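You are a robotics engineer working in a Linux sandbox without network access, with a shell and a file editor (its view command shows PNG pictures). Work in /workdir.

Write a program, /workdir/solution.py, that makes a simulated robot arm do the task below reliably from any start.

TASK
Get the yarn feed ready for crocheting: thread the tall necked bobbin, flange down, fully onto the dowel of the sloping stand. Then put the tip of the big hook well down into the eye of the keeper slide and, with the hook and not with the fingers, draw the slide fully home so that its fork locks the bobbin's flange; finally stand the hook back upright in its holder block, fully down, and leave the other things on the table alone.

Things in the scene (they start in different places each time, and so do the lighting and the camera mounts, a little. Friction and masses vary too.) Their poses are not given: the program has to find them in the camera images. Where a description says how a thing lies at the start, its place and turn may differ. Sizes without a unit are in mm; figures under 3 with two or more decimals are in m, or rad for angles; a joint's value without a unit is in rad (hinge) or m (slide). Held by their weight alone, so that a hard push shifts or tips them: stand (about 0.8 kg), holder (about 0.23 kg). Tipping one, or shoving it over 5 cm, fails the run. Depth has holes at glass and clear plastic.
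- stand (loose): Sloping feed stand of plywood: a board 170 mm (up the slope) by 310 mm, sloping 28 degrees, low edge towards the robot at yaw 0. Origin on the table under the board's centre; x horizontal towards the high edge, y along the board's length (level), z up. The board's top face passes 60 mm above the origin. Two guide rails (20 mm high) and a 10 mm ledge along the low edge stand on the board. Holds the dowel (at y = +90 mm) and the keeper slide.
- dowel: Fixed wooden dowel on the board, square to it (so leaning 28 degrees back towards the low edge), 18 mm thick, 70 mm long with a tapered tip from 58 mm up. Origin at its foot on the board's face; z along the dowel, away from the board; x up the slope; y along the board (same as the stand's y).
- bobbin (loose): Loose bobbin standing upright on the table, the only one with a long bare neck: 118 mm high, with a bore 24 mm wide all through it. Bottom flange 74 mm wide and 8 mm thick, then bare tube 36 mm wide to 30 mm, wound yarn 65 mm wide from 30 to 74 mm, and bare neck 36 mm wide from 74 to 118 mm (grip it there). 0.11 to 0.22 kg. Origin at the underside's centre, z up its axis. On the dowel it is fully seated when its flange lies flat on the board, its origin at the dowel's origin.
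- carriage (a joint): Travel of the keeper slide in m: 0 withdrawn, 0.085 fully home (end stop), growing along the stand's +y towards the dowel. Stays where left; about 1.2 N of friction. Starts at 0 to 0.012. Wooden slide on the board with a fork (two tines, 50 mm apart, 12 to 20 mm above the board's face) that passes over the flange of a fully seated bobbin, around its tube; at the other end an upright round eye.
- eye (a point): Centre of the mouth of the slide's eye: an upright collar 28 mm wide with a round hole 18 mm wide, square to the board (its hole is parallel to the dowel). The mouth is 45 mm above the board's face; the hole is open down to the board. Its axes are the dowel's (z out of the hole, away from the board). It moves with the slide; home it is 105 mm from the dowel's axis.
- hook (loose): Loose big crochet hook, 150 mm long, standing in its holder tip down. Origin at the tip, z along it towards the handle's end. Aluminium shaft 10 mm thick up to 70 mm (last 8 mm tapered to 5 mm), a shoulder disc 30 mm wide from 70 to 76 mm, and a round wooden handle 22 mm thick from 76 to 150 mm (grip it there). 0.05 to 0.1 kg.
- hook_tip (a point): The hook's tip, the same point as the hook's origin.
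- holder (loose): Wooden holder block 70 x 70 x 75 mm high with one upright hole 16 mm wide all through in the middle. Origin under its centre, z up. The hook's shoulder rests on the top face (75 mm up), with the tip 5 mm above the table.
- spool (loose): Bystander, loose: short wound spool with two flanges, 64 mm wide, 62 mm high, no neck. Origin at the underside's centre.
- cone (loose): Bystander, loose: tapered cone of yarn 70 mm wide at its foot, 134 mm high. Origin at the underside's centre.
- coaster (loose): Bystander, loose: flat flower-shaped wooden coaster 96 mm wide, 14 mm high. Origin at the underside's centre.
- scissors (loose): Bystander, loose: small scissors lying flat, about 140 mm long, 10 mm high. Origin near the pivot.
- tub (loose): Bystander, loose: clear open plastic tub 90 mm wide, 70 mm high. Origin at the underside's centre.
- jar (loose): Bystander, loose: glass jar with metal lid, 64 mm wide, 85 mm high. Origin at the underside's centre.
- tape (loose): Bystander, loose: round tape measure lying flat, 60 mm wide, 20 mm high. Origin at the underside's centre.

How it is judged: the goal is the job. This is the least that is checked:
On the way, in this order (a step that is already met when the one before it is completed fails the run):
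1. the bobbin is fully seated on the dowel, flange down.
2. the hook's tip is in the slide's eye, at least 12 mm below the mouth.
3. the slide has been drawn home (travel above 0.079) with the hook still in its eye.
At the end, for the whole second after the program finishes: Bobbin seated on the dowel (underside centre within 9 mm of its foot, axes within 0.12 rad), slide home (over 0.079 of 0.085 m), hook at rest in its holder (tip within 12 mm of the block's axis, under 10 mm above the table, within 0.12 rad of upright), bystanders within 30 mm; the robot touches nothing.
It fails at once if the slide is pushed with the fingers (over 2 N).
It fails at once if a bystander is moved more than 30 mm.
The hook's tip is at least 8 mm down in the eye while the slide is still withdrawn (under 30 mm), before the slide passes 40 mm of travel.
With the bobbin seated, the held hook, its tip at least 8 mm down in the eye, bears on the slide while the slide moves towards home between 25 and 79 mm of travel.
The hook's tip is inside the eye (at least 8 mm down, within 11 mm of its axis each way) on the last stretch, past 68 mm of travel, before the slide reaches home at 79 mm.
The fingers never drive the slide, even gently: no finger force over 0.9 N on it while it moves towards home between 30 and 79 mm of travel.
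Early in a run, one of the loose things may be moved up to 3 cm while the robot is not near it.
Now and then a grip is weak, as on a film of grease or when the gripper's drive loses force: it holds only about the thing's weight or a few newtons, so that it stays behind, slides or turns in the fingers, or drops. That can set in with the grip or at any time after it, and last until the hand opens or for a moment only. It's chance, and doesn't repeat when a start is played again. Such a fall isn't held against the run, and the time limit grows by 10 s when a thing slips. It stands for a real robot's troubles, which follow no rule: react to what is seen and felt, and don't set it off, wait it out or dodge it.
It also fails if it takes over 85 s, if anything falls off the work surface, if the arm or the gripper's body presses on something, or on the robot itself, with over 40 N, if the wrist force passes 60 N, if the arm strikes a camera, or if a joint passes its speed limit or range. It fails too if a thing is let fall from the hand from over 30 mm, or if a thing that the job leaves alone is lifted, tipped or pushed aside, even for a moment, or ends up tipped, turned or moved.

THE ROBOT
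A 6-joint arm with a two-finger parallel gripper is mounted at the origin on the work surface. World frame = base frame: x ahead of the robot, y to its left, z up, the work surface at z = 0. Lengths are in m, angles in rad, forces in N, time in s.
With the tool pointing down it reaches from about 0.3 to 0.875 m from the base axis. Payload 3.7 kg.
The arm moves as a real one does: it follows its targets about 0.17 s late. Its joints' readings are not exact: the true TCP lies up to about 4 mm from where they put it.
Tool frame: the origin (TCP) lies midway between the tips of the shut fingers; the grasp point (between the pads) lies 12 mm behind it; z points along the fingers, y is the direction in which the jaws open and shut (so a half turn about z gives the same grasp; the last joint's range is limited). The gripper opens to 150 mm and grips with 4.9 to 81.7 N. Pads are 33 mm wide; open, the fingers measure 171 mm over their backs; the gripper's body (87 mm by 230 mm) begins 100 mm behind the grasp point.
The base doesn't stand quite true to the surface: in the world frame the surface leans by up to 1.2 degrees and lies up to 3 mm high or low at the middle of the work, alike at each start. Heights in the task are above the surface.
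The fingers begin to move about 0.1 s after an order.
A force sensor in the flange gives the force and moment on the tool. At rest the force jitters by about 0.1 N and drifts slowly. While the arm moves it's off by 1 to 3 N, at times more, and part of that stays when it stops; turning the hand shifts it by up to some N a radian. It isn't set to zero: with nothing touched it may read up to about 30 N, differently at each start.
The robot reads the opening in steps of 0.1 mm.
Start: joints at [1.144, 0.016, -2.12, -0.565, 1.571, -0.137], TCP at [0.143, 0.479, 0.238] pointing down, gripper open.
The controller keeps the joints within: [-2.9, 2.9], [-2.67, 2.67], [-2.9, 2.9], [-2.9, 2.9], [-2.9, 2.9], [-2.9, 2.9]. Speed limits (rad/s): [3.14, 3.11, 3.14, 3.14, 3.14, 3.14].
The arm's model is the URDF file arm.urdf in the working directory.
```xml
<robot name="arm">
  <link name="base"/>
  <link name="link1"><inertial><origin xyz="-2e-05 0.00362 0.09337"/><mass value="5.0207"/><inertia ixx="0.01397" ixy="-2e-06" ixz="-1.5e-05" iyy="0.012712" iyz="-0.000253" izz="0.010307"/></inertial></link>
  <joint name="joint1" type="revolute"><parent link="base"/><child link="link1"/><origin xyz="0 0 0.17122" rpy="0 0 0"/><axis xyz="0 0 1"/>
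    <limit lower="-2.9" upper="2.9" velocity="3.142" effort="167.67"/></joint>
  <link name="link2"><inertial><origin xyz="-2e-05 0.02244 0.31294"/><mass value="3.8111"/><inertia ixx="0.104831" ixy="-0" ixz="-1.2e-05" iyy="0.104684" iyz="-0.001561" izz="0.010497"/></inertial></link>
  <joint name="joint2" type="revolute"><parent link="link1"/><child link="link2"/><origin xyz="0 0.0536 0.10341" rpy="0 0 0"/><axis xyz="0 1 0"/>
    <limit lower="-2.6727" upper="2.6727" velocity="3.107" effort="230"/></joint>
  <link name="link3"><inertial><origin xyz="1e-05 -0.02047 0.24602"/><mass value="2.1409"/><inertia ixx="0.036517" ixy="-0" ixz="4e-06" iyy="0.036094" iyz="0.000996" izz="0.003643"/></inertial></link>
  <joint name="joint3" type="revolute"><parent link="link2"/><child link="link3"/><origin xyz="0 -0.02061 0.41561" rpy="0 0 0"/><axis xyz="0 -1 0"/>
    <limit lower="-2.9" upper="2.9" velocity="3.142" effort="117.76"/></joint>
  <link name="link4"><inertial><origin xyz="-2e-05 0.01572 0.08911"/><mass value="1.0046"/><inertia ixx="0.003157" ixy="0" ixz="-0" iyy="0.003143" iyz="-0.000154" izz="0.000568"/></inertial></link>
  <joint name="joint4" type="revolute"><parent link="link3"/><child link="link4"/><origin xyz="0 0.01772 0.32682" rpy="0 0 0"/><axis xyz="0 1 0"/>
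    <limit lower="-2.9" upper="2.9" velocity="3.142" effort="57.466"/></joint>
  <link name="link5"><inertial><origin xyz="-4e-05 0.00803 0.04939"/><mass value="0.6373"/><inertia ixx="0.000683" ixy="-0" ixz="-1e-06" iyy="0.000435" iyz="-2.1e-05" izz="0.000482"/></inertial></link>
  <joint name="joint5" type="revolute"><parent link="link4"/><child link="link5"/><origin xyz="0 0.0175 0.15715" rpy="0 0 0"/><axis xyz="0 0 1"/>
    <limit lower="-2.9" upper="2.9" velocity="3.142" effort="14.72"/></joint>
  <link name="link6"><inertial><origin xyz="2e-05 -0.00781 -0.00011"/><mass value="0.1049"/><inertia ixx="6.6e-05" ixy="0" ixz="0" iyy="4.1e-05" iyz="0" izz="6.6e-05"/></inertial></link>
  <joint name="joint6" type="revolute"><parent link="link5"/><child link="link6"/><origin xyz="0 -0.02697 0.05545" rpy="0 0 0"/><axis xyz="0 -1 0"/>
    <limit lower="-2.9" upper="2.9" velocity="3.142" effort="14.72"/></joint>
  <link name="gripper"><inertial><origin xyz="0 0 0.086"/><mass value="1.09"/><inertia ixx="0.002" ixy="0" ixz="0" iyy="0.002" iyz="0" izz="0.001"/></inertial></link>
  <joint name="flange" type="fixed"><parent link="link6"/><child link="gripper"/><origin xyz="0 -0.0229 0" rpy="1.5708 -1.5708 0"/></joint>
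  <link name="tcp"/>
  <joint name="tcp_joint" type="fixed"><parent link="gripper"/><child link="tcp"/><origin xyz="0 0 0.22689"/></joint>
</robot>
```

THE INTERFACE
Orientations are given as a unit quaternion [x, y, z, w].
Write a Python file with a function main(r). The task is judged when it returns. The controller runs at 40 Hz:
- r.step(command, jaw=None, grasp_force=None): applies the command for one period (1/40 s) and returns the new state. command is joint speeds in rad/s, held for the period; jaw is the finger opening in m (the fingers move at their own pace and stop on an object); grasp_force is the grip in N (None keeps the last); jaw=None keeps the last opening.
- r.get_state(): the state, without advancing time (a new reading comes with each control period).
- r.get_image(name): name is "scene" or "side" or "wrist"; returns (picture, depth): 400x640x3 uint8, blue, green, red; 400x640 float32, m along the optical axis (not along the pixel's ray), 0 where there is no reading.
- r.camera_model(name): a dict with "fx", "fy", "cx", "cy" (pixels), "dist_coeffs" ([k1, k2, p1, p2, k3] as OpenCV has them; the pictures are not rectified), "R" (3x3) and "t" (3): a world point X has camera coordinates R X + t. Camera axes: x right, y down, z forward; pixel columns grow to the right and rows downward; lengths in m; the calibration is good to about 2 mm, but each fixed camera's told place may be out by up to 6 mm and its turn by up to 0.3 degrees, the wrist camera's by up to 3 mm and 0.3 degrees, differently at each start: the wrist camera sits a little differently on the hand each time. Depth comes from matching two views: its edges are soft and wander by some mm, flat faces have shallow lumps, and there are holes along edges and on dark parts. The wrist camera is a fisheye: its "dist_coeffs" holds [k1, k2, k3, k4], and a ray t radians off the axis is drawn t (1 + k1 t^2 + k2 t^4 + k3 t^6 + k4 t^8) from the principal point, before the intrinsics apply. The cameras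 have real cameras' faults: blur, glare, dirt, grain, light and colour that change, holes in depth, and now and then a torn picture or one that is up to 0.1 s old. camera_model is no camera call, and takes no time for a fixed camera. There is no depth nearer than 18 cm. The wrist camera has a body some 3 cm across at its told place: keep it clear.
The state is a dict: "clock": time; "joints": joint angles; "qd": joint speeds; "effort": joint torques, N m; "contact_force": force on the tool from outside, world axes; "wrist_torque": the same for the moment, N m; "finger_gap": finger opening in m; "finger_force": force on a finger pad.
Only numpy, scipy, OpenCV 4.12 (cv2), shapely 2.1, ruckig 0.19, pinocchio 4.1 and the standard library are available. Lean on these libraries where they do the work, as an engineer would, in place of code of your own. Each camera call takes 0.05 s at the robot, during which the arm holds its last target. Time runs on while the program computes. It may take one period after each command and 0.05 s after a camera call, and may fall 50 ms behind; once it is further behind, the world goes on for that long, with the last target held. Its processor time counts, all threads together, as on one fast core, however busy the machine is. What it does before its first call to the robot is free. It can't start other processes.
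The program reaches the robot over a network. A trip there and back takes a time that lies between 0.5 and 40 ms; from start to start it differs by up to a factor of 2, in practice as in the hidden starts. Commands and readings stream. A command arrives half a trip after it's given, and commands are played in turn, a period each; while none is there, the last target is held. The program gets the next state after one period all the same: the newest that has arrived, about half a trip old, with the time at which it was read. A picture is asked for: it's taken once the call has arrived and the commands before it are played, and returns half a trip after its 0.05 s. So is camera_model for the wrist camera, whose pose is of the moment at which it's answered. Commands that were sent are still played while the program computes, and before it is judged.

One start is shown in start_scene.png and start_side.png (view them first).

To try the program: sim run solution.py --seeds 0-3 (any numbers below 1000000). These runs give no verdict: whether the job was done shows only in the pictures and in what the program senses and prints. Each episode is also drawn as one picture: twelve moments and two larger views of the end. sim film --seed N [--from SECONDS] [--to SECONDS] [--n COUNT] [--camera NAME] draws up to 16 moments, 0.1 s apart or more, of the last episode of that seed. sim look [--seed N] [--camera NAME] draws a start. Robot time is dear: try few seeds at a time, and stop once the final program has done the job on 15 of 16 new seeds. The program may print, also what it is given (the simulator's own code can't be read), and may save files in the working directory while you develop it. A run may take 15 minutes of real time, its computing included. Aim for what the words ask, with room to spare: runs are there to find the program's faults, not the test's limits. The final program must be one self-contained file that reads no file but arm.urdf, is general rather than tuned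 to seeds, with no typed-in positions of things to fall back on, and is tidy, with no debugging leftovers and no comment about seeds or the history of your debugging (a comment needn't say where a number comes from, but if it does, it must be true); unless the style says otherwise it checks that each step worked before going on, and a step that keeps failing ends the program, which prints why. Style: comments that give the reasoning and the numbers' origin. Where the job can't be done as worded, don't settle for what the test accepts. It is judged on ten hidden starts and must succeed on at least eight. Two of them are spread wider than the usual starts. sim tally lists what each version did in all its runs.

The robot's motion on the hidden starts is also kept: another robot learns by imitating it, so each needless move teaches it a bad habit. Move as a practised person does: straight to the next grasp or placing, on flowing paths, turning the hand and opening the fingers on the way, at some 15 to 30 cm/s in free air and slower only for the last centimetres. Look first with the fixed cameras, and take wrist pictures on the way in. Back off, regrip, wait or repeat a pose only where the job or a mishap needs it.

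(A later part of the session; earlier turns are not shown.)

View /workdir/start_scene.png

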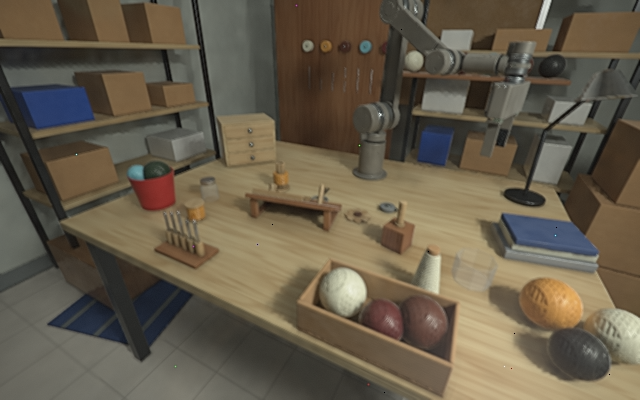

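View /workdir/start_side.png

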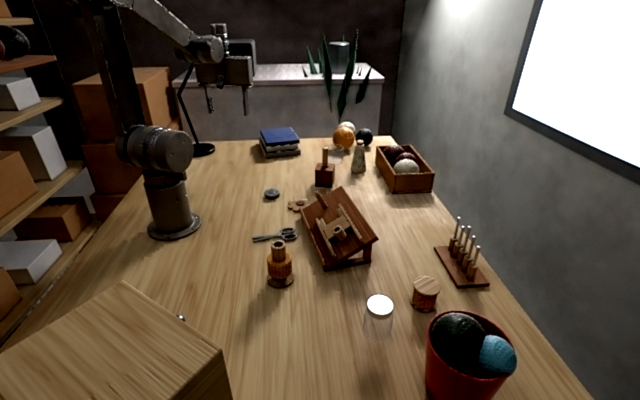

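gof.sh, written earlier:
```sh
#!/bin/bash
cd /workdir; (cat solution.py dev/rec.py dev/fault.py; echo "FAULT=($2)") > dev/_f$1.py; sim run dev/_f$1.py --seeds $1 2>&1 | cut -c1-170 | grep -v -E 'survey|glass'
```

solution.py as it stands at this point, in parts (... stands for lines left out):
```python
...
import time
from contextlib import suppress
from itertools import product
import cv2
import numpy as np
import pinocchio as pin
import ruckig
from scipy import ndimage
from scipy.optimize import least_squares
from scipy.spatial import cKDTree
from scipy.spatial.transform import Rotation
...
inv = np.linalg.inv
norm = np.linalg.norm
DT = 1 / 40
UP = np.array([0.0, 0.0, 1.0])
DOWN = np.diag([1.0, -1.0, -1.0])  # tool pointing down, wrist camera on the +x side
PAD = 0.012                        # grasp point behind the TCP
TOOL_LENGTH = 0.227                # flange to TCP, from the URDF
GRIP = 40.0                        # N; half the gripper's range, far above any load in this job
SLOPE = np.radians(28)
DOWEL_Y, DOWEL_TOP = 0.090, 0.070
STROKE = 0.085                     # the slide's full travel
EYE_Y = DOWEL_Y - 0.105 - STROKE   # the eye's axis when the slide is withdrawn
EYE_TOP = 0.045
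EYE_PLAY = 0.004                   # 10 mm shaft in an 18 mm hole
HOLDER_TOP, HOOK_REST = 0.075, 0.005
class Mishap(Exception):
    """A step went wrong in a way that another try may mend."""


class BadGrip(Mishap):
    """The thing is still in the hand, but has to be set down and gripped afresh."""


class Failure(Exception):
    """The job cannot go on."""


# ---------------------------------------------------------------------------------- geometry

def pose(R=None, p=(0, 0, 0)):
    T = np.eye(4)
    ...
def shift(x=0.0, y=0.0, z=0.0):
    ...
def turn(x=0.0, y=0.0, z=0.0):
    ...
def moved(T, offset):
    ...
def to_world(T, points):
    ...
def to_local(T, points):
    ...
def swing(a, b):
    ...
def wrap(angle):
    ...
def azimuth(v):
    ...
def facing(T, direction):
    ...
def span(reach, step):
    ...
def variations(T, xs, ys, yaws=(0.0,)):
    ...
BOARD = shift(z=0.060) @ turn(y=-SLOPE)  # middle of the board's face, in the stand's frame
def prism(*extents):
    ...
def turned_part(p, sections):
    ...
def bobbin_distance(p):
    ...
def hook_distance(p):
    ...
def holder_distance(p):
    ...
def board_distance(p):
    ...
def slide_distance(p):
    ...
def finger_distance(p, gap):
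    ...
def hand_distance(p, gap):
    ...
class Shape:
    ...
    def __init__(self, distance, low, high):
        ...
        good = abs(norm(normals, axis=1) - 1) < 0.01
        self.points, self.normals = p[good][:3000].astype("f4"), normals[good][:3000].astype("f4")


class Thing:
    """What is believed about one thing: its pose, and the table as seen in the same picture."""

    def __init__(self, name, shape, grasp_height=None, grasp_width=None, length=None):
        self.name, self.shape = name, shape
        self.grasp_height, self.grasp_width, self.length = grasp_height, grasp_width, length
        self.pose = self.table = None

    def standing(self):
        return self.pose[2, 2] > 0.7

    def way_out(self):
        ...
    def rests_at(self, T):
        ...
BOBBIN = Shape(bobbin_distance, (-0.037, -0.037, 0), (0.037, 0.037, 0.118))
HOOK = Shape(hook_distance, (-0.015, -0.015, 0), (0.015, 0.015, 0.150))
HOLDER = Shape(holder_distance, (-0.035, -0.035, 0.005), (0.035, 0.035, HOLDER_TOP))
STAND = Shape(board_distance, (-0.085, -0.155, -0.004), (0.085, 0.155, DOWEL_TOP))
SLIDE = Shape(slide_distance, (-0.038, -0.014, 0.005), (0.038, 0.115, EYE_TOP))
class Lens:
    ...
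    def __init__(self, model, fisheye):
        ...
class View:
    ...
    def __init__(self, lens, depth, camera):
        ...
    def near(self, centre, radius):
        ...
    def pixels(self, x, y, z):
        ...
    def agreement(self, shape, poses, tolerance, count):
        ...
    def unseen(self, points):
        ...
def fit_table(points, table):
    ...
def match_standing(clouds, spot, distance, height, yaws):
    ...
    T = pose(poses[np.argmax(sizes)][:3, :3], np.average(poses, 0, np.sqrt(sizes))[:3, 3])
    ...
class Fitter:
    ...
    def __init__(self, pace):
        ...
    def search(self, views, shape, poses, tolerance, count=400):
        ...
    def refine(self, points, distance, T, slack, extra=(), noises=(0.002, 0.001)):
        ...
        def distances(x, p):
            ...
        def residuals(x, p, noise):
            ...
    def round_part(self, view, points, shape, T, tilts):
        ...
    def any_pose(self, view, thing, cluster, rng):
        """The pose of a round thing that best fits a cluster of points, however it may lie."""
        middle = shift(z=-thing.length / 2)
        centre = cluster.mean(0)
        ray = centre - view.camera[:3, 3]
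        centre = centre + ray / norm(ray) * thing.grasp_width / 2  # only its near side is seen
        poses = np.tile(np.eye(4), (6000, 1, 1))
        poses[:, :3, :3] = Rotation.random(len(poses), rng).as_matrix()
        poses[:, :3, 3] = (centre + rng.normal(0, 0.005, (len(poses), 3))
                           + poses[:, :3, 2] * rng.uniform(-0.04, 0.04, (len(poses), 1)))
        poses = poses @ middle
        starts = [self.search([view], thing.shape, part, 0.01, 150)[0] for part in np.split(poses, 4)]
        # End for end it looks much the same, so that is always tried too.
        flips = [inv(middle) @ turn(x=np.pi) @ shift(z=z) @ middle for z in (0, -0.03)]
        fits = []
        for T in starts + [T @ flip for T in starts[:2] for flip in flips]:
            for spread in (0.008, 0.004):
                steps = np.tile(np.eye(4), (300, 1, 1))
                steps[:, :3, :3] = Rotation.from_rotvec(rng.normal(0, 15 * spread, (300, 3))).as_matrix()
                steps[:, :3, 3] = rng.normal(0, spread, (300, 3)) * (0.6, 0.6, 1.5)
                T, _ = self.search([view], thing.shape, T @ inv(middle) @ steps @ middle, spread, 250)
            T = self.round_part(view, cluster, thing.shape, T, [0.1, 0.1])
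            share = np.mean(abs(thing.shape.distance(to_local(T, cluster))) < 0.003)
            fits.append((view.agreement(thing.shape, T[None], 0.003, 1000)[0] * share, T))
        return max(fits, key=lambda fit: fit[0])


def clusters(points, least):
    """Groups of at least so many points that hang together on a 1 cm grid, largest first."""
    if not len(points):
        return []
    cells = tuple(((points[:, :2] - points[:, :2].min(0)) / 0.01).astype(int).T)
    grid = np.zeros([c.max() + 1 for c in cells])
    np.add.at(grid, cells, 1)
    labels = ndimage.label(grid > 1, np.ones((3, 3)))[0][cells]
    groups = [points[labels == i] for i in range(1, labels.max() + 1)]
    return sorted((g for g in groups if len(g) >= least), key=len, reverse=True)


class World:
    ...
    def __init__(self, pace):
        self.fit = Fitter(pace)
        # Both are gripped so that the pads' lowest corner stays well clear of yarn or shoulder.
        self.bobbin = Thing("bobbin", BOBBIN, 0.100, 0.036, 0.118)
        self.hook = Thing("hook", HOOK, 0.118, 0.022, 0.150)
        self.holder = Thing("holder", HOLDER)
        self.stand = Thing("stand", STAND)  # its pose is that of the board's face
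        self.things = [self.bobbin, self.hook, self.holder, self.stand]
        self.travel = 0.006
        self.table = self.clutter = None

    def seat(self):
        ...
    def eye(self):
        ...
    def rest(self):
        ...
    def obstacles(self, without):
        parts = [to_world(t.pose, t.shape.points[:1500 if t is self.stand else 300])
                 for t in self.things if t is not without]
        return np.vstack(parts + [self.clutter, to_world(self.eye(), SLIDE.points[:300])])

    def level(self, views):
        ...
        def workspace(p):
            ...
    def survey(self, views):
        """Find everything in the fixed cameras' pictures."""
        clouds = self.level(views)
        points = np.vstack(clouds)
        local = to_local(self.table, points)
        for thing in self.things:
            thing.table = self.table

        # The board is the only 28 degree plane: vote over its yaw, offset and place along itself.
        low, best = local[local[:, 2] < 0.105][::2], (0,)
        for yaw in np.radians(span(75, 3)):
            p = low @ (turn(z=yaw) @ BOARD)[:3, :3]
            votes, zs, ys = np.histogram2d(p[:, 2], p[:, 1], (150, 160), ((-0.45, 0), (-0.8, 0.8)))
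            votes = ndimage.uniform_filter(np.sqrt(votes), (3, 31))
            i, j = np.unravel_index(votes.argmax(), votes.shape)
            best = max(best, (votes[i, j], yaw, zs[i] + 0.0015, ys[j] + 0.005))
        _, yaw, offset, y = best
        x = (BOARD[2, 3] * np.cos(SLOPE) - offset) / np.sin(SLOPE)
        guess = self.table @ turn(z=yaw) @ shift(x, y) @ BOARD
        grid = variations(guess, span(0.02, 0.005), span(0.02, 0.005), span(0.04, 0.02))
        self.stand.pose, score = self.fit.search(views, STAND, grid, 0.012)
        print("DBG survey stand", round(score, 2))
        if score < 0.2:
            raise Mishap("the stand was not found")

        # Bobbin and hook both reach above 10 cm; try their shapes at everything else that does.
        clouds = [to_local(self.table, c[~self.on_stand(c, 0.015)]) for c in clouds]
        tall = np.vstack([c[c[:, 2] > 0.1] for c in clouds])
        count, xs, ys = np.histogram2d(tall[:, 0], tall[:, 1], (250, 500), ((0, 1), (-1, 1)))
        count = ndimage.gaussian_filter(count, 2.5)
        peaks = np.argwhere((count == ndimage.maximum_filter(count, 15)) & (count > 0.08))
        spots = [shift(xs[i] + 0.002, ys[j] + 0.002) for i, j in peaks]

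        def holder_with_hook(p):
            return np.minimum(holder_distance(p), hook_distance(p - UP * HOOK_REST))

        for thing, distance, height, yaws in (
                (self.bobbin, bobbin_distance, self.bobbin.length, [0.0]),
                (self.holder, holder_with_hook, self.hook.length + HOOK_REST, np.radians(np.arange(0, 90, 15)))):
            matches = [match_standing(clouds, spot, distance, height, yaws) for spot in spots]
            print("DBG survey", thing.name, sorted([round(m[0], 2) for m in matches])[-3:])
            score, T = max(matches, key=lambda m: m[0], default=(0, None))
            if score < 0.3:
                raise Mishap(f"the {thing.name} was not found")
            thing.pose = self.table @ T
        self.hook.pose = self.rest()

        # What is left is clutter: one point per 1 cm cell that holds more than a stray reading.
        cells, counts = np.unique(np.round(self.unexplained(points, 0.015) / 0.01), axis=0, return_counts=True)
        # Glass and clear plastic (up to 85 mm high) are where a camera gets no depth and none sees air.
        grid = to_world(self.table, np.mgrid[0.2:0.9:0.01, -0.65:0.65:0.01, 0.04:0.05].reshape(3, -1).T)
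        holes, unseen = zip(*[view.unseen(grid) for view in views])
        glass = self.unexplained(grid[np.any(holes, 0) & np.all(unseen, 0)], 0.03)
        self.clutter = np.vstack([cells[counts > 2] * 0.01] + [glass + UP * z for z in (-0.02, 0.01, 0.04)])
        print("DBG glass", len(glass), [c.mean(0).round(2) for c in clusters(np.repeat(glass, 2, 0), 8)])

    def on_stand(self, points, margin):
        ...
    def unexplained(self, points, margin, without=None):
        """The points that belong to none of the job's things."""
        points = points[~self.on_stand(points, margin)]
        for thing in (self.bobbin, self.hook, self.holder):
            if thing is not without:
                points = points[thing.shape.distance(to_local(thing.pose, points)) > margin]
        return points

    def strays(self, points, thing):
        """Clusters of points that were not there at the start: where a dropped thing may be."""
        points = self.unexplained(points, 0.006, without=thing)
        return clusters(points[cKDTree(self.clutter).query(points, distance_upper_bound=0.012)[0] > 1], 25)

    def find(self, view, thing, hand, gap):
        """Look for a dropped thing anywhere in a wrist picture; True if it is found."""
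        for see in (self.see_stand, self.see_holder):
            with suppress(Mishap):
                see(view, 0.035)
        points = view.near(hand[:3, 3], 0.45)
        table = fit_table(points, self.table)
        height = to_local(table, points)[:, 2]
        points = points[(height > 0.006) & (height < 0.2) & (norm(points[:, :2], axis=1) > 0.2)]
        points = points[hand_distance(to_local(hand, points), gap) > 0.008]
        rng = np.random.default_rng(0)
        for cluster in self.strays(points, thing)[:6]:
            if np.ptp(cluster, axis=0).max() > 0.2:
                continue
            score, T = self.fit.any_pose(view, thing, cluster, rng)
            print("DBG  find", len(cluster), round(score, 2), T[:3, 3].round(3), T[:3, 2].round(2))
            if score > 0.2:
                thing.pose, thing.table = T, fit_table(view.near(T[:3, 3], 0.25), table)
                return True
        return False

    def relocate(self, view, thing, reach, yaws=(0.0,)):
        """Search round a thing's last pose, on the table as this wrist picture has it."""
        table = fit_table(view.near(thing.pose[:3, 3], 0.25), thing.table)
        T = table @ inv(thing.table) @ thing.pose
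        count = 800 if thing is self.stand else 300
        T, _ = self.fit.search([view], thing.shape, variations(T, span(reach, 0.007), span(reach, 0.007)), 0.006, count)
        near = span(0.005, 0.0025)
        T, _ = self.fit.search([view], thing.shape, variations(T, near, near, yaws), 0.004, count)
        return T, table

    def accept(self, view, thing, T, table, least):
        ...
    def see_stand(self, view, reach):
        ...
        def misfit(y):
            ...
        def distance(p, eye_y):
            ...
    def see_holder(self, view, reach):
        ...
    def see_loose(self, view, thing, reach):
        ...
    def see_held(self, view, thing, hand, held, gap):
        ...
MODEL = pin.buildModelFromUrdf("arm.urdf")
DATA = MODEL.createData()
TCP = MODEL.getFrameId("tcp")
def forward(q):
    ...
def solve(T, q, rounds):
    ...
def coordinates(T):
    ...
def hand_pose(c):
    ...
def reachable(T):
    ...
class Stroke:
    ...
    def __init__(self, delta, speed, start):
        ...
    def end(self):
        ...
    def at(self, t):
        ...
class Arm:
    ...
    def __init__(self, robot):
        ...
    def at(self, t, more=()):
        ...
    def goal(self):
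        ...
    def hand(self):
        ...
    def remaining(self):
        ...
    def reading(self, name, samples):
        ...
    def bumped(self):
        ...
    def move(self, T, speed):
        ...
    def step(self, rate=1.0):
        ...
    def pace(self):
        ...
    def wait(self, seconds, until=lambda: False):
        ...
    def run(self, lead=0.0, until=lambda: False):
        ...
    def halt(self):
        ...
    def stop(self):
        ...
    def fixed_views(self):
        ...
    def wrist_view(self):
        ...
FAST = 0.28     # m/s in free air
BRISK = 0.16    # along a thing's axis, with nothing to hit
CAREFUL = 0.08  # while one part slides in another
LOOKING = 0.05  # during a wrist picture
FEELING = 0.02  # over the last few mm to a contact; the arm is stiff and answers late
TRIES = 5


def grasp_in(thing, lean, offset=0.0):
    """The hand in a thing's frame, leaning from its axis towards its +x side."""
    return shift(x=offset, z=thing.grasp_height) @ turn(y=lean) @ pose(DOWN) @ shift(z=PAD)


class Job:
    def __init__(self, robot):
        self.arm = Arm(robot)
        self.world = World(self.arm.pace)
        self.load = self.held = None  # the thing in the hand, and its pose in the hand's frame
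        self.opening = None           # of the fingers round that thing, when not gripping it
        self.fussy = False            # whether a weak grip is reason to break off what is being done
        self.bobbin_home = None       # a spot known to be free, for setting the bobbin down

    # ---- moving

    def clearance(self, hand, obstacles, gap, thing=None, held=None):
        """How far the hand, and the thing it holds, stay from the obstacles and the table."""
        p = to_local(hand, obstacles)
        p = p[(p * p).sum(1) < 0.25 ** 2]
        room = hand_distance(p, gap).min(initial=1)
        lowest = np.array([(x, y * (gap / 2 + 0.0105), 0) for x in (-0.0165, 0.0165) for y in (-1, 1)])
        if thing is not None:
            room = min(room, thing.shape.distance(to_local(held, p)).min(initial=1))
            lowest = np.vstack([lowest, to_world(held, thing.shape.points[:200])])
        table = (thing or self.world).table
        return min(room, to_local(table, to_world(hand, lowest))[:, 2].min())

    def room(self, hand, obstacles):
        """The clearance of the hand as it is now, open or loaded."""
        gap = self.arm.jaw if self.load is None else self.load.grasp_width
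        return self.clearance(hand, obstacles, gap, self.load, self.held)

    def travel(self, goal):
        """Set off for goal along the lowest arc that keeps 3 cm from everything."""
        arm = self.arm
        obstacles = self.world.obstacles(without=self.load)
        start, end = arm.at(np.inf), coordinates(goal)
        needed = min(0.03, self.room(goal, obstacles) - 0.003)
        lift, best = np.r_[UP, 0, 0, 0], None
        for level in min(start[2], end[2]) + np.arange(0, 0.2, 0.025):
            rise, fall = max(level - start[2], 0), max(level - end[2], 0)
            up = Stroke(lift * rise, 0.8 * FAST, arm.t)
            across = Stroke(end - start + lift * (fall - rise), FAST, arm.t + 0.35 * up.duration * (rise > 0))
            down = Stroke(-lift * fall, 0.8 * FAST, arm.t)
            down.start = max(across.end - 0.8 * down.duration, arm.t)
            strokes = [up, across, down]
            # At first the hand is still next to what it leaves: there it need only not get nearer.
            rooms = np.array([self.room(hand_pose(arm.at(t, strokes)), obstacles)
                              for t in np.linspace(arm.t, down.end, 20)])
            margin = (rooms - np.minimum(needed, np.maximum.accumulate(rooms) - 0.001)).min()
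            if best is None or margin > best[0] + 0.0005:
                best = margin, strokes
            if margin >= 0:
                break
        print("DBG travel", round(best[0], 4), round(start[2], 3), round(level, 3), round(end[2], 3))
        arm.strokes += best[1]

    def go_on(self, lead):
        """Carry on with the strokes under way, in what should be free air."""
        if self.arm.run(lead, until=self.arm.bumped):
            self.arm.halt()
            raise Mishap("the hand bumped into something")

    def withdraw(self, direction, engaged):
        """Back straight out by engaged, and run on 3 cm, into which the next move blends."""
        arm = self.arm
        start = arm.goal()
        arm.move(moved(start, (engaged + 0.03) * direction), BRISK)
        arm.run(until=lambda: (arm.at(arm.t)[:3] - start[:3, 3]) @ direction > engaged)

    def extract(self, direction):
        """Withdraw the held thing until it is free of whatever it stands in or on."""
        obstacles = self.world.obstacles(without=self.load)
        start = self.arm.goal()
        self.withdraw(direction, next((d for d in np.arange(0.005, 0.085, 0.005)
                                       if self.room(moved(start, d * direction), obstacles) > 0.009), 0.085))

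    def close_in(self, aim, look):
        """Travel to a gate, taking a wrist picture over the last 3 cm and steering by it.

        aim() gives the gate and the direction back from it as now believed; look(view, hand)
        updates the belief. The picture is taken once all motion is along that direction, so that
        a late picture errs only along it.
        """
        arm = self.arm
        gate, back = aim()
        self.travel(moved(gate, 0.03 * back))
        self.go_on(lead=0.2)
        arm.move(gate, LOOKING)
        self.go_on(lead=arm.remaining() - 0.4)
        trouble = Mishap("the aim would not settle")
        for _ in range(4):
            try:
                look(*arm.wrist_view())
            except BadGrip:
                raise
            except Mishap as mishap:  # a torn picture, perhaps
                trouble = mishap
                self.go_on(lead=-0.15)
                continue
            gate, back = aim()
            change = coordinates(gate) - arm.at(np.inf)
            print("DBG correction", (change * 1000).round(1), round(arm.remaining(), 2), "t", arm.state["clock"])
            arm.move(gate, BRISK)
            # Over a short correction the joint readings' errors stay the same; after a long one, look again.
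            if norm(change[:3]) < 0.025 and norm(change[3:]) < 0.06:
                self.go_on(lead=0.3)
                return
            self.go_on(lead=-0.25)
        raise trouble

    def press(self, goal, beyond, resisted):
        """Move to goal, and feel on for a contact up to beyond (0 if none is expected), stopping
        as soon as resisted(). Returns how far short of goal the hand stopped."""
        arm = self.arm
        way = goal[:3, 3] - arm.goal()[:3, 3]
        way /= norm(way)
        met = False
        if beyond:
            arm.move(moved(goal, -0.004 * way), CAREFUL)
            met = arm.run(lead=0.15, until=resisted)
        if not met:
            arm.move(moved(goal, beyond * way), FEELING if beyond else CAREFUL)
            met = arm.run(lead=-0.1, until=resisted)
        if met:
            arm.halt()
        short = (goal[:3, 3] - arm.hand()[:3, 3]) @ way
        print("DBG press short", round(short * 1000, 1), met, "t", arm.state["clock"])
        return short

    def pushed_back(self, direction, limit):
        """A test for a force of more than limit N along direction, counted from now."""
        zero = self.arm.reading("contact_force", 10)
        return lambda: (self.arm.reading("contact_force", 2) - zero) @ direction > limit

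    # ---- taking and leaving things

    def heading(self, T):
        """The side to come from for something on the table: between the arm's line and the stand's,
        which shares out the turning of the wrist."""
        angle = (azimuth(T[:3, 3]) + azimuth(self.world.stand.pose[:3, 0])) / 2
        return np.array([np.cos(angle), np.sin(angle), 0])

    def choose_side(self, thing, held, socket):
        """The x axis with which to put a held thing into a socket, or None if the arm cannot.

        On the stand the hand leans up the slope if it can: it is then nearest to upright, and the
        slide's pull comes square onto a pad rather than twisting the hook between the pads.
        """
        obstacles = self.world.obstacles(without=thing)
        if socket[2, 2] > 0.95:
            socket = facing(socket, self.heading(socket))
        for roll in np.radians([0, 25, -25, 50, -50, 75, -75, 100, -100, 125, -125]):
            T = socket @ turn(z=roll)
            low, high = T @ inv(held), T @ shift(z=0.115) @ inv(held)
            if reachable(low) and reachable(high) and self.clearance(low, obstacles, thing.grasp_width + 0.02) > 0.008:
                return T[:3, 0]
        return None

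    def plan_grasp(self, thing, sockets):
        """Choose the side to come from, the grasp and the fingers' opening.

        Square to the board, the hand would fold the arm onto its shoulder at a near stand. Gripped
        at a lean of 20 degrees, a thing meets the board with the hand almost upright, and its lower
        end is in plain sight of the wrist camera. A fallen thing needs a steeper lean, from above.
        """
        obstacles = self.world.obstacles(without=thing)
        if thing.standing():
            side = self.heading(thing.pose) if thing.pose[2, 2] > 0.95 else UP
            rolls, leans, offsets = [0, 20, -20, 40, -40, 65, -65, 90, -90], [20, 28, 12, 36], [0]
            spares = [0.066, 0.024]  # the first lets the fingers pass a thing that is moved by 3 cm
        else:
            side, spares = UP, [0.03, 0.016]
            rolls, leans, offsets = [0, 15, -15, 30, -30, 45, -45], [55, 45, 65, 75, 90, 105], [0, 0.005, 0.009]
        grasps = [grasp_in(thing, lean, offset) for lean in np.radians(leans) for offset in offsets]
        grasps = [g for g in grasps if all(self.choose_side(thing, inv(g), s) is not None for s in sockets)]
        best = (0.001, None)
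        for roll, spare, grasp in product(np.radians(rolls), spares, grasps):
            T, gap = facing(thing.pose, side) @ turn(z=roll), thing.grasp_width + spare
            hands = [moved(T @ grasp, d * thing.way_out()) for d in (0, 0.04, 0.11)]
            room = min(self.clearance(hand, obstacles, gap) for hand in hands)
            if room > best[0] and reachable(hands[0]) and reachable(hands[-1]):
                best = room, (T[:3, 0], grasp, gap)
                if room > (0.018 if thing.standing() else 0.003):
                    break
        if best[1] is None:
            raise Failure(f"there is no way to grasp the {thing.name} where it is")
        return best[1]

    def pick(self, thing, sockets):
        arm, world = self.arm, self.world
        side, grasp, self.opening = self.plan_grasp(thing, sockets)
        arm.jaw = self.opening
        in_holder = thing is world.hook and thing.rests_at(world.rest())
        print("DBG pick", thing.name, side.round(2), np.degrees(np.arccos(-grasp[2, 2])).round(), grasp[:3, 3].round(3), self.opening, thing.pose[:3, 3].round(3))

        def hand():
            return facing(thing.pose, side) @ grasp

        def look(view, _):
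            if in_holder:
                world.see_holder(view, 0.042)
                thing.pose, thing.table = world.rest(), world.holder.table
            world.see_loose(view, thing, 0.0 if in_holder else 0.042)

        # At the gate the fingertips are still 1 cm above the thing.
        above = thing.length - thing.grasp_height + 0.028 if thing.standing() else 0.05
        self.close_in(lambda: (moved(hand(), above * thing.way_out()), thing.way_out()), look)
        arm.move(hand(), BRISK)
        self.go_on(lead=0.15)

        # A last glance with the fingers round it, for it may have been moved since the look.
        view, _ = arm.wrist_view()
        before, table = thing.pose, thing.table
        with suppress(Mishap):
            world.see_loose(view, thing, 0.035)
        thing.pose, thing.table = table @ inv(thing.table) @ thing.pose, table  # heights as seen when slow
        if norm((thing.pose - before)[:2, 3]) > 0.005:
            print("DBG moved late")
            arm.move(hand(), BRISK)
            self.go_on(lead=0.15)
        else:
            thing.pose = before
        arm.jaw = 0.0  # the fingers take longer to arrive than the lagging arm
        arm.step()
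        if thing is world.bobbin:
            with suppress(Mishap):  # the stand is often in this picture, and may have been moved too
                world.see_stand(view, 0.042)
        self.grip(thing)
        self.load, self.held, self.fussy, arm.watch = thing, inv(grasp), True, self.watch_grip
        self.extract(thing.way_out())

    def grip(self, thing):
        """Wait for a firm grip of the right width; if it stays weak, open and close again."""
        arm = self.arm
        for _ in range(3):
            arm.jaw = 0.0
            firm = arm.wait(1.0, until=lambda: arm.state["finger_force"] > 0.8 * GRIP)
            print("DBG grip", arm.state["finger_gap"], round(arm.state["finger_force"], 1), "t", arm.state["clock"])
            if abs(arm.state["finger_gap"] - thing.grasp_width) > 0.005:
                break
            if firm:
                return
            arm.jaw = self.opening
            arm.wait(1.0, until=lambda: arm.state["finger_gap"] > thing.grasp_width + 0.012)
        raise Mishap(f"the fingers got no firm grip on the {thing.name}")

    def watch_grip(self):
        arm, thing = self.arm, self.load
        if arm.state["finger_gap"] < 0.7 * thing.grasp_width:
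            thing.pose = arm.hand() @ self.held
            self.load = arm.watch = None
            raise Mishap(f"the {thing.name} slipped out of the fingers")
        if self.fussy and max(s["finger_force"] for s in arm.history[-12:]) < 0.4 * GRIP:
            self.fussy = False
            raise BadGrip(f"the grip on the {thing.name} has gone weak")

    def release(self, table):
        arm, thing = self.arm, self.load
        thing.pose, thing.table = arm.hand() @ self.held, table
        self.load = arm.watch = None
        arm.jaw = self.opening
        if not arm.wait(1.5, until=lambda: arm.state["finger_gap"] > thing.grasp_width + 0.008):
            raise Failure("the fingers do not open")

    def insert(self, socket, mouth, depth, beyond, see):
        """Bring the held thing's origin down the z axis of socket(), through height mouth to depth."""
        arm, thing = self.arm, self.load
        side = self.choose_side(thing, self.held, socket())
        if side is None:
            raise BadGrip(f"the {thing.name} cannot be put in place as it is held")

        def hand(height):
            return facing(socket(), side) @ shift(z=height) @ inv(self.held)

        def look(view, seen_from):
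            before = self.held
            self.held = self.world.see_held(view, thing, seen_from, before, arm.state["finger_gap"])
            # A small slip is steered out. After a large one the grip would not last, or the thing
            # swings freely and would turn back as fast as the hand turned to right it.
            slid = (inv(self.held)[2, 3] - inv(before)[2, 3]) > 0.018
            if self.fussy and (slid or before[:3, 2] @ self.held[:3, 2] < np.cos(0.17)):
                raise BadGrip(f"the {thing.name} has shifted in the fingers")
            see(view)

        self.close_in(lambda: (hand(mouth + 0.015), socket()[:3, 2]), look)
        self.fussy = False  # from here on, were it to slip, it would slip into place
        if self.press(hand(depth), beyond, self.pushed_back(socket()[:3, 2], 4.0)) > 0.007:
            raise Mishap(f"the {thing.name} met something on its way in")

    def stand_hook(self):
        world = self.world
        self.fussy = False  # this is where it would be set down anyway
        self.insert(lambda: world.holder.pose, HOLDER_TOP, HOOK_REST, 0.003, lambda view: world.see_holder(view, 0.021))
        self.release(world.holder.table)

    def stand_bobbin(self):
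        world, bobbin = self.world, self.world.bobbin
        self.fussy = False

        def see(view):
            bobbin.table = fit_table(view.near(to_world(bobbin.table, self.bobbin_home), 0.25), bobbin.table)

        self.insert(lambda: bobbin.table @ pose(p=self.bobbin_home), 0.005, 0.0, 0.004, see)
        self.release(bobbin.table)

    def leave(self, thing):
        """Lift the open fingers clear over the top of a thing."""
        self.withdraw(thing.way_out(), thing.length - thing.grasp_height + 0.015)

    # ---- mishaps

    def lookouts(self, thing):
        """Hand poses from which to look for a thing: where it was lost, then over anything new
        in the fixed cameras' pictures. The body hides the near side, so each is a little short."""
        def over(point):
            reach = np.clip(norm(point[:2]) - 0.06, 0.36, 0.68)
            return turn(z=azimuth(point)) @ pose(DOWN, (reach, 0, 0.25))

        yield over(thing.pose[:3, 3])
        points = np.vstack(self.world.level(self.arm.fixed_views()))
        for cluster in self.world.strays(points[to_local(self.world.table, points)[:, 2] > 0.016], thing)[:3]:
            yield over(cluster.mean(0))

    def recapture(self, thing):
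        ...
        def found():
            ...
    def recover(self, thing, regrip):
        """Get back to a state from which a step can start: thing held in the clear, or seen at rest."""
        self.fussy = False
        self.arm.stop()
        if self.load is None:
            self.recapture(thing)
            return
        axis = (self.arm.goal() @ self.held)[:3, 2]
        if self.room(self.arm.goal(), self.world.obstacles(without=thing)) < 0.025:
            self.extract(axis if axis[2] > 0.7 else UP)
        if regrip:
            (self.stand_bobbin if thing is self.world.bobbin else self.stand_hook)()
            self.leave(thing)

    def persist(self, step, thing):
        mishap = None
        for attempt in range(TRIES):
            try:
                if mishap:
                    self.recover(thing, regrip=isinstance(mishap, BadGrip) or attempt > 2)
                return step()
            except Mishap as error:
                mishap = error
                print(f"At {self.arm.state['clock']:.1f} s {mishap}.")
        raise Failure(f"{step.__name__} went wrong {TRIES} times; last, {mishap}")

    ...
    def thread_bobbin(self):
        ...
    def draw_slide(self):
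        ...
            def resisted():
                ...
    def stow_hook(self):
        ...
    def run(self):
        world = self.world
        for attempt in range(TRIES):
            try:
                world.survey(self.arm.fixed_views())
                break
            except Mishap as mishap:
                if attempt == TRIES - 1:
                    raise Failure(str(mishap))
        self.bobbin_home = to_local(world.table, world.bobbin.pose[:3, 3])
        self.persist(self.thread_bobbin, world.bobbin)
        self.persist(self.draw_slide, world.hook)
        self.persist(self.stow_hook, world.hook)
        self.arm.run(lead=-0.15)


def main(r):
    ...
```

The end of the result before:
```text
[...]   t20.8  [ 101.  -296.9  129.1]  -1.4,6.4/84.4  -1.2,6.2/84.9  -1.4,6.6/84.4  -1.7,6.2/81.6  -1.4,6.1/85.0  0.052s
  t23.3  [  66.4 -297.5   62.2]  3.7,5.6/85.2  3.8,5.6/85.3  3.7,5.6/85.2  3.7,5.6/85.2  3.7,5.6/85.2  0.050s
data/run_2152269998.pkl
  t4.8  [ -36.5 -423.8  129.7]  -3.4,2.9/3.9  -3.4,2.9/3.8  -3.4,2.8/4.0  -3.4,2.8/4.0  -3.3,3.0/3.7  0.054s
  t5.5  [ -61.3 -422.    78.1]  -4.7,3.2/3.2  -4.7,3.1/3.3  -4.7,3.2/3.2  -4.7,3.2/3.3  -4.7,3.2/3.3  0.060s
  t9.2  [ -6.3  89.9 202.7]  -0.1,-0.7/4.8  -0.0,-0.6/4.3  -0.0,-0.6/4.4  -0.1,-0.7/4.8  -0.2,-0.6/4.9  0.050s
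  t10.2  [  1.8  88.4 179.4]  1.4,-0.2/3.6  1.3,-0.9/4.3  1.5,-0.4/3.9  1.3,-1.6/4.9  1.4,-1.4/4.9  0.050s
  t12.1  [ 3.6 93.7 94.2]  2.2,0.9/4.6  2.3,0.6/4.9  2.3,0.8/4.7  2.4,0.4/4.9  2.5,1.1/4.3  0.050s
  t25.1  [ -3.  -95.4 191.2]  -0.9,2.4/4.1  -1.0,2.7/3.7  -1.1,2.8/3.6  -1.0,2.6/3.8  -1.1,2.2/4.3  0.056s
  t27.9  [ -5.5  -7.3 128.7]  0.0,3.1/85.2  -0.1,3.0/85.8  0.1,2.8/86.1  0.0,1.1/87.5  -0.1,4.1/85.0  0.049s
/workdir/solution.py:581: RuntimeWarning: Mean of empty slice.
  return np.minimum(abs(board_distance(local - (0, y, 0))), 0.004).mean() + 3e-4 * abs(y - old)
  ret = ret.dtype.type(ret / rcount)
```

```bash
cd /workdir; python3 - <<'E'
s=open('solution.py').read()
def rep(a,b):
    global s
    assert s.count(a)>=1,a
    s=s.replace(a,b)
def between(a,b,new):
    global s
    i=s.index(a);j=s.index(b,i);s=s[:i]+new+s[j:]
rep('''        T, _ = self.fit.search([view], thing.shape, variations(T, near, near, yaws), 0.004, count)
''','''        T, score = self.fit.search([view], thing.shape, variations(T, near, near, yaws), 0.004, count)
        if score < 0.05:
            raise Mishap(f"the {thing.name} is not in sight")
''')
rep('''    def __init__(self, name, shape, grasp_height=None, grasp_width=None, length=None):
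        self.name, self.shape = name, shape
        self.grasp_height, self.grasp_width, self.length = grasp_height, grasp_width, length
''','''    def __init__(self, name, shape, length=None, holds=()):
        self.name, self.shape, self.length = name, shape, length
        self.holds = holds  # (height, width) of the places where it can be gripped, best first
''')
between("        # Both are gripped so","        self.holder = Thing",'''        # Neck and handle are gripped so that the pads' lowest corner stays clear of yarn and
        # shoulder. The other holds are for a fallen thing with that place out of reach.
        self.bobbin = Thing("bobbin", BOBBIN, 0.118, [(0.100, 0.036), (0.052, 0.065)])
        self.hook = Thing("hook", HOOK, 0.150, [(0.118, 0.022), (0.100, 0.022), (0.136, 0.022)])
''')
rep("thing.grasp_width / 2  # only","thing.holds[0][1] / 2  # only")
rep('''        self.table = self.clutter = None
''','''        self.table = self.clutter = None
        self.nearby = np.empty((0, 3))  # what the wrist camera saw round a fallen thing, flat things too
''')
rep("parts + [self.clutter, ","parts + [self.clutter, self.nearby, ")
rep('''        cells, counts = np.unique(np.round(self.unexplained(points, 0.015) / 0.01), axis=0, return_counts=True)
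''','')
rep('''        # What is left is clutter: one point per 1 cm cell that holds more than a stray reading.
''','')
rep("np.vstack([cells[counts > 2] * 0.01] + [glass + UP * z for z in (-0.02, 0.01, 0.04)])","np.vstack([thinned(self.unexplained(points, 0.025), 0.01)]\n                                 + [glass + UP * z for z in (-0.02, 0.01, 0.04)])")
rep('''def clusters(points, least):''','''def thinned(points, cell):
    """One point for each cell that holds more than a stray reading or two."""
    cells, counts = np.unique(np.round(points / cell), axis=0, return_counts=True)
    return cells[counts > 2] * cell


def clusters(points, least):''')
rep('''                thing.pose, thing.table = T, fit_table(view.near(T[:3, 3], 0.25), table)
''','''                thing.pose, thing.table = T, fit_table(view.near(T[:3, 3], 0.25), table)
                points = points[norm(points - T[:3, 3], axis=1) < 0.2]
                self.nearby = thinned(self.unexplained(points, 0.015), 0.006)
''')
rep("self.strays(points, thing)[:6]","self.strays(points, thing, 0.008)[:6]")
between("    def strays(","    def find(",'''    def strays(self, points, thing, margin):
        """Clusters of points that were not there at the start, nearest to where thing was lost first."""
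        points = self.unexplained(points, margin, without=thing)
        points = points[cKDTree(self.clutter).query(points, distance_upper_bound=0.012)[0] > 1]
        return sorted(clusters(points, 25), key=lambda c: norm(c.mean(0)[:2] - thing.pose[:2, 3]))

''')
rep('''    groups = [points[labels == i] for i in range(1, labels.max() + 1)]
    return sorted((g for g in groups if len(g) >= least), key=len, reverse=True)''','''    groups = [points[labels == i] for i in range(1, labels.max() + 1)]
    return [group for group in groups if len(group) >= least]''')
rep("on a 1 cm grid, largest first.","on a 1 cm grid.")
rep("[:, 2] > 0.016], thing)[:3]","[:, 2] > 0.016], thing, 0.025)[:3]")
rep('''        print("DBG glass", len(glass), [c.mean(0).round(2) for c in clusters(np.repeat(glass, 2, 0), 8)])
''','')

between("def grasp_in(","class Job",'''def grasp_at(height, lean, offset):
    """The hand in a thing's frame, leaning from its axis towards its +x side."""
    return shift(x=offset, z=height) @ turn(y=lean) @ pose(DOWN) @ shift(z=PAD)


''')
rep('''        self.opening = None           # of the fingers round that thing, when not gripping it
''','''        self.width = self.opening = None  # of the fingers on that thing, and open round it
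''')
rep("else self.load.grasp_width","else self.width")
rep("self.clearance(low, obstacles, thing.grasp_width + 0.02)","self.clearance(low, obstacles, width + 0.02)")
rep("def choose_side(self, thing, held, socket):","def choose_side(self, thing, held, width, socket):")
rep("self.choose_side(thing, self.held, socket())","self.choose_side(thing, self.held, self.width, socket())")
rep("Choose the side to come from, the grasp and the fingers' opening.","Choose the side to come from, the grasp, its width and the fingers' opening.")
between("        grasps = [grasp_in(","        if best[1] is None:",'''        best = (0.001, None)
        for (height, width), roll, spare, lean, offset in product(thing.holds, rolls, spares, leans, offsets):
            self.arm.pace()
            T, grasp = facing(thing.pose, side) @ turn(z=np.radians(roll)), grasp_at(height, np.radians(lean), offset)
            hands = [moved(T @ grasp, d * thing.way_out()) for d in (0, 0.04, 0.11)]
            room = min(self.clearance(hand, obstacles, width + spare, table=thing.table) for hand in hands)
            if (room > best[0] and reachable(hands[0]) and reachable(hands[-1])
                    and all(self.choose_side(thing, inv(grasp), width, s) is not None for s in sockets)):
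                best = room, (T[:3, 0], grasp, width, width + spare)
                if room > (0.018 if thing.standing() else 0.003):
                    break
''')
rep("def clearance(self, hand, obstacles, gap, thing=None, held=None):","def clearance(self, hand, obstacles, gap, table, thing=None, held=None):")
rep('''        table = (thing or self.world).table
''','')
rep("return self.clearance(hand, obstacles, gap, self.load, self.held)","return self.clearance(hand, obstacles, gap, (self.load or self.world).table, self.load, self.held)")
rep("self.clearance(low, obstacles, width + 0.02) > 0.008","self.clearance(low, obstacles, width + 0.02, thing.table) > 0.008")
rep("table=thing.table) for hand","thing.table) for hand")
rep("side, grasp, self.opening = self.plan_grasp","side, grasp, self.width, self.opening = self.plan_grasp")
rep("above = thing.length - thing.grasp_height + 0.028 if thing.standing() else 0.05","above = thing.length - grasp[2, 3] + 0.017 if thing.standing() else 0.05")
between("        self.grip(thing)\n","    def watch_grip",'''            if thing.pose[2, 2] > 0.99:
                self.bobbin_home = to_local(thing.table, thing.pose[:3, 3])

        # A grip that is weak from the first, or goes weak on the way up, is opened and made again.
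        for _ in range(3):
            arm.jaw = 0.0
            firm = arm.wait(1.0, until=lambda: arm.state["finger_force"] > 0.8 * GRIP)
            print("DBG grip", arm.state["finger_gap"], round(arm.state["finger_force"], 1), "t", arm.state["clock"])
            if abs(arm.state["finger_gap"] - self.width) > 0.005:
                break
            if firm:
                self.load, self.held, self.fussy, arm.watch = thing, inv(grasp), True, self.watch_grip
                try:
                    return self.extract(thing.way_out())
                except WeakGrip as mishap:
                    self.report(mishap)
                    arm.stop()
                    self.press(hand(), 0.002, self.pushed_back(thing.way_out(), 4.0))
            self.load = arm.watch = None
            self.open_fingers()
            arm.move(hand(), BRISK)
        raise Mishap(f"the fingers got no firm grip on the {thing.name}")

    def weak(self):
        """Whether the fingers' force has been low for 0.3 s; shorter dips pass before anything could be done."""
        return max(s["finger_force"] for s in self.arm.history[-12:]) < 0.5 * GRIP

''')
rep("0.7 * thing.grasp_width","0.7 * self.width")
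between("        if self.fussy and max(","    def insert(",'''        if self.fussy and self.weak():
            self.fussy = False
            raise WeakGrip(f"the grip on the {thing.name} has gone weak")

    def open_fingers(self):
        arm = self.arm
        arm.jaw = self.opening
        if not arm.wait(1.5, until=lambda: arm.state["finger_gap"] > self.width + 0.008):
            raise Failure("the fingers do not open")

    def release(self, table):
        self.load.pose, self.load.table = self.arm.hand() @ self.held, table
        self.load = self.arm.watch = None
        self.open_fingers()

''')
rep('''class Failure(Exception):''','''class WeakGrip(Mishap):
    """The fingers have lost their force, for now."""


class Failure(Exception):''')
between("        def look(view, seen_from):\n            before = self.held","        self.close_in(lambda: (hand(mouth",'''        shifts = 0

        def look(view, seen_from):
            nonlocal shifts
            before = self.held
            self.held = self.world.see_held(view, thing, seen_from, before, arm.state["finger_gap"])
            see(view)
            # One slip is steered out. A thing that slips again swings freely, and would turn back
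            # as fast as the hand turned to right it; one held by its very end would not stay.
            shifts += before[:3, 2] @ self.held[:3, 2] < np.cos(0.06)
            at_end = to_local(self.held, -UP * PAD)[2] > thing.length + 0.002
            if (self.fussy and (shifts > 1 or at_end)) or not (reachable(hand(depth)) and reachable(hand(mouth))):
                raise BadGrip(f"the {thing.name} has shifted in the fingers")

''')
between("            arm.move(gate, BRISK)\n            # Over a short","        raise trouble",'''            # Over a short correction the joint readings' errors stay the same. After a long one,
            # look again from as high as before: lower down the held thing hides its target.
            if norm(change[:3]) < 0.025 and norm(change[3:]) < 0.06:
                arm.move(gate, BRISK)
                self.go_on(lead=0.3)
                return
            arm.move(moved(gate, 0.02 * back), BRISK)
            self.go_on(lead=0.0)
            arm.move(gate, LOOKING)
            self.go_on(lead=arm.remaining() - 0.2)
''')
between("    def leave(","    # ---- mishaps",'''    def leave(self, thing):
        """Lift the open fingers clear over the top of a thing."""
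        self.withdraw(thing.way_out(), max(thing.length - to_local(thing.pose, self.arm.goal()[:3, 3])[2], 0) + 0.005)

''')
rep('''        if regrip:
''','''        if regrip or self.weak():
''')
rep('''                print(f"At {self.arm.state['clock']:.1f} s {mishap}.")
''','''                self.report(mishap)
''')
rep('''    def lookouts(''','''    def report(self, mishap):
        print(f"At {self.arm.state['clock']:.1f} s {mishap}.")

    def lookouts(''')
rep('''        self.bobbin_home = to_local(world.table, world.bobbin.pose[:3, 3])
''','')
rep('''            self.leave(thing)

    def persist''','''            self.leave(thing)
        else:
            self.fussy = True

    def persist''')
open('solution.py','w').write(s)
E
grep -n "grasp_width\|grasp_height\|grasp_in" solution.py; wc -l solution.py; dev/gof.sh 4 1,1.2,0.4 & dev/gof.sh 8 2,1.7,0.4 > o8.txt; wait; cat o8.txt
```

```text
1307 solution.py
seed 4: ran (33.7 s, 0.78 s of it while the program computed)
  peaks (forces smoothed over 0.04 s; joint_speed as a share of its limit): {'wrist_N': 12.26, 'joint_speed': 0.45}
  printed:
    file data/run_2154502403.pkl
    DBG pick bobbin [ 0.97  0.26 -0.02] 20.0 [-0.004  0.     0.089] 0.10200000000000001 [0.446 0.417 0.   ]
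    DBG travel 0.0215 0.238 0.165 0.165
    DBG  see bobbin 0.44 [ 2.6 -2.5 -4.7]
    DBG correction [ 3.2 -2.1 -4.7 -2.8  4.6 -0.3] 0.42 t 2.3083
    DBG  see bobbin 0.44 [ 0.3 -0.3 -0. ]
    DBG grip 0.0368 40.1 t 3.5833
    DBG travel 0.001 0.124 0.124 0.238
    At 5.2 s the grip on the bobbin has gone weak.
    At 5.4 s the bobbin slipped out of the fingers.
    DBG  see stand 0.52 [ 2.   6.3 -4.3]
    DBG  travel 6.9
    DBG  see holder 0.09 [ 4.5 -1.4 -4.1]
    DBG  find 697 0.34 [0.554 0.242 0.029] [ 0.8  -0.6  -0.09]
    DBG  see bobbin 0.37 [ 0.  -0.6 -0.5]
    DBG pick bobbin [0.21 0.16 0.96] 55.0 [-0.001  0.     0.045] 0.095 [0.554 0.241 0.029]
    DBG travel 0.0101 0.274 0.105 0.105
    DBG  see bobbin 0.41 [-0.5 -0.9  3.7]
    DBG correction [-0.2 -0.2  2.3  5.3 27.5 19.8] 0.42 t 10.5583
    DBG  see bobbin 0.44 [-0.5 -0.   0. ]
    DBG grip 0.0658 40.1 t 11.6583
    DBG travel -0.0029 0.072 0.247 0.196
    DBG  held bobbin 0.43 [-1.3  0.5 -0.5] [ 0.4 -0.1]
    DBG  see stand 0.52 [-0.5  0.8  0.3]
    DBG  travel 8.3
    DBG correction [ -0.3  -0.5   1.8   0.7 -10.7   3.1] 0.35 t 15.0833
    DBG press short -0.3 True t 16.7583
    DBG  see bobbin 0.49 [-1.7 -0.1 -1.3]
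    DBG seated [[-14.4, 1.9, 999.9], [-1.5, -0.3, -0.7]]
    DBG pick hook [ 0.91 -0.42 -0.01] 20.0 [-0.004  0.     0.107] 0.088 [ 0.426 -0.333  0.009]
    DBG travel 0.001 0.191 0.216 0.206
    DBG  see holder 0.6 [ 1.   4.7 -3. ]
    DBG  see hook 0.63 [-0.2  0.6 -0.2]
    DBG correction [ 1.4  4.5 -3.2  4.4  4.2  0.4] 0.4 t 20.4667
    DBG  see hook 0.62 [-0.2 -1.1  0.3]
    DBG grip 0.021400000000000002 40.4 t 21.7917
    DBG travel 0.001 0.222 0.222 0.229
    DBG  held hook 0.49 [ 0.2  0.4 -0.3] [-0.3 -0.1]
    DBG  see stand 0.43 [-0.1  4.5 -0.8]
    DBG  travel 4.3
    DBG correction [-0.7  1.6  0.3 -7.7  7.  -3.8] 0.35 t 24.3667
    DBG press short 1.0 False t 25.3167
    DBG press short 4.0 True t 26.7417
    DBG  held hook 0.56 [ 0.9 -0.  -0. ] [-0.4 -0. ]
    DBG  see stand 0.47 [ 0.3 -4.4  0.8]
    DBG  travel 85.2
    DBG travel 0.001 0.224 0.224 0.228
    DBG  held hook 0.52 [-1.1 -0.2  0.1] [0.5 0.1]
    DBG  see holder 0.73 [0.1 0.9 0.1]
    DBG correction [ -0.1   0.9  -0.1  -2.3 -10.7   0.5] 0.4 t 29.3667
    DBG press short 0.1 True t 31.0917
    DBG  see holder 0.58 [-0.1 -3.3  1.2]
    DBG  see hook 0.6 [0.4 0.  1.2]
    DBG stowed [[3.4, -1.1, 1000.0], [1.3, 2.7, 0.1]]
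    Done: bobbin seated, slide home, hook back in its holder.
seed 4 drawn, picture: /workdir/pics/film_25_4.png
1 run
seed 8: ran (18.76 s, 1.27 s of it while the program computed)
  peaks (forces smoothed over 0.04 s; joint_speed as a share of its limit): {'wrist_N': 12.86, 'joint_speed': 0.31}
  printed:
    file data/run_2154502208.pkl
    DBG pick bobbin [ 0.92  0.39 -0.02] 20.0 [-0.004  0.     0.089] 0.10200000000000001 [ 0.462  0.361 -0.004]
    DBG travel 0.0189 0.238 0.161 0.161
    DBG  see bobbin 0.43 [11.2  8.3  2.4]
    DBG correction [11.9  8.6  2.4 -2.   5.4  0. ] 0.42 t 2.4333
    DBG  see bobbin 0.4 [ 0.   0.3 -0.7]
    DBG  see stand 0.09 [-0.3  4.   3.3]
    DBG grip 0.036000000000000004 40.2 t 3.7917
    DBG travel 0.001 0.127 0.152 0.238
    DBG  held bobbin 0.45 [-2.   1.3  0.1] [1.1 0. ]
    DBG  see stand 0.39 [-4.1  3.7  0.3]
    DBG  travel 11.8
    DBG correction [ -3.9   1.2   0.7   8.1 -11.1   2.8] 0.35 t 6.4167
    DBG press short 0.8 True t 8.0417
    DBG  see bobbin 0.44 [-2.1 -0.5 -2. ]
    DBG seated [[2.6, 2.4, 1000.0], [-2.0, -0.2, -0.0]]
    DBG pick hook [ 0.96 -0.29 -0.01] 20.0 [-0.004  0.     0.107] 0.088 [ 0.482 -0.441  0.009]
    DBG travel 0.001 0.194 0.194 0.206
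    DBG  see holder 0.65 [ 0.1 11.2  0.2]
    DBG  see hook 0.65 [-0.7 -0.1 -0.6]
    DBG correction [ 0.8 10.2 -0.3  5.2  7.8  0.4] 0.4 t 11.2667
    DBG  see hook 0.59 [ 0.7 -0.5  0.2]
    DBG grip 0.021400000000000002 40.4 t 12.6417
    DBG travel 0.001 0.225 0.225 0.234
    At 14.8 s the grip on the hook has gone weak.
    At 14.9 s the hook slipped out of the fingers.
    DBG  see stand 0.42 [-1.5  2.2 -0.9]
    DBG  travel 10.3
    DBG  see holder 0.46 [-3.2 -2.8 -0.1]
    DBG  find 153 0.14 [ 0.408 -0.188  0.003] [-0.62  0.79 -0.  ]
    DBG  find 80 0.0 [ 0.311 -0.236  0.008] [ 0.66  0.74 -0.12]
    DBG  find 220 0.31 [ 0.68  -0.388  0.134] [-0.07  0.07 -1.  ]
    DBG  see hook 0.58 [2.1 1.1 0.4]
    Stopped: there is no way to grasp the hook where it is.
seed 8 drawn, picture: /workdir/pics/film_24_8.png
1 run
```

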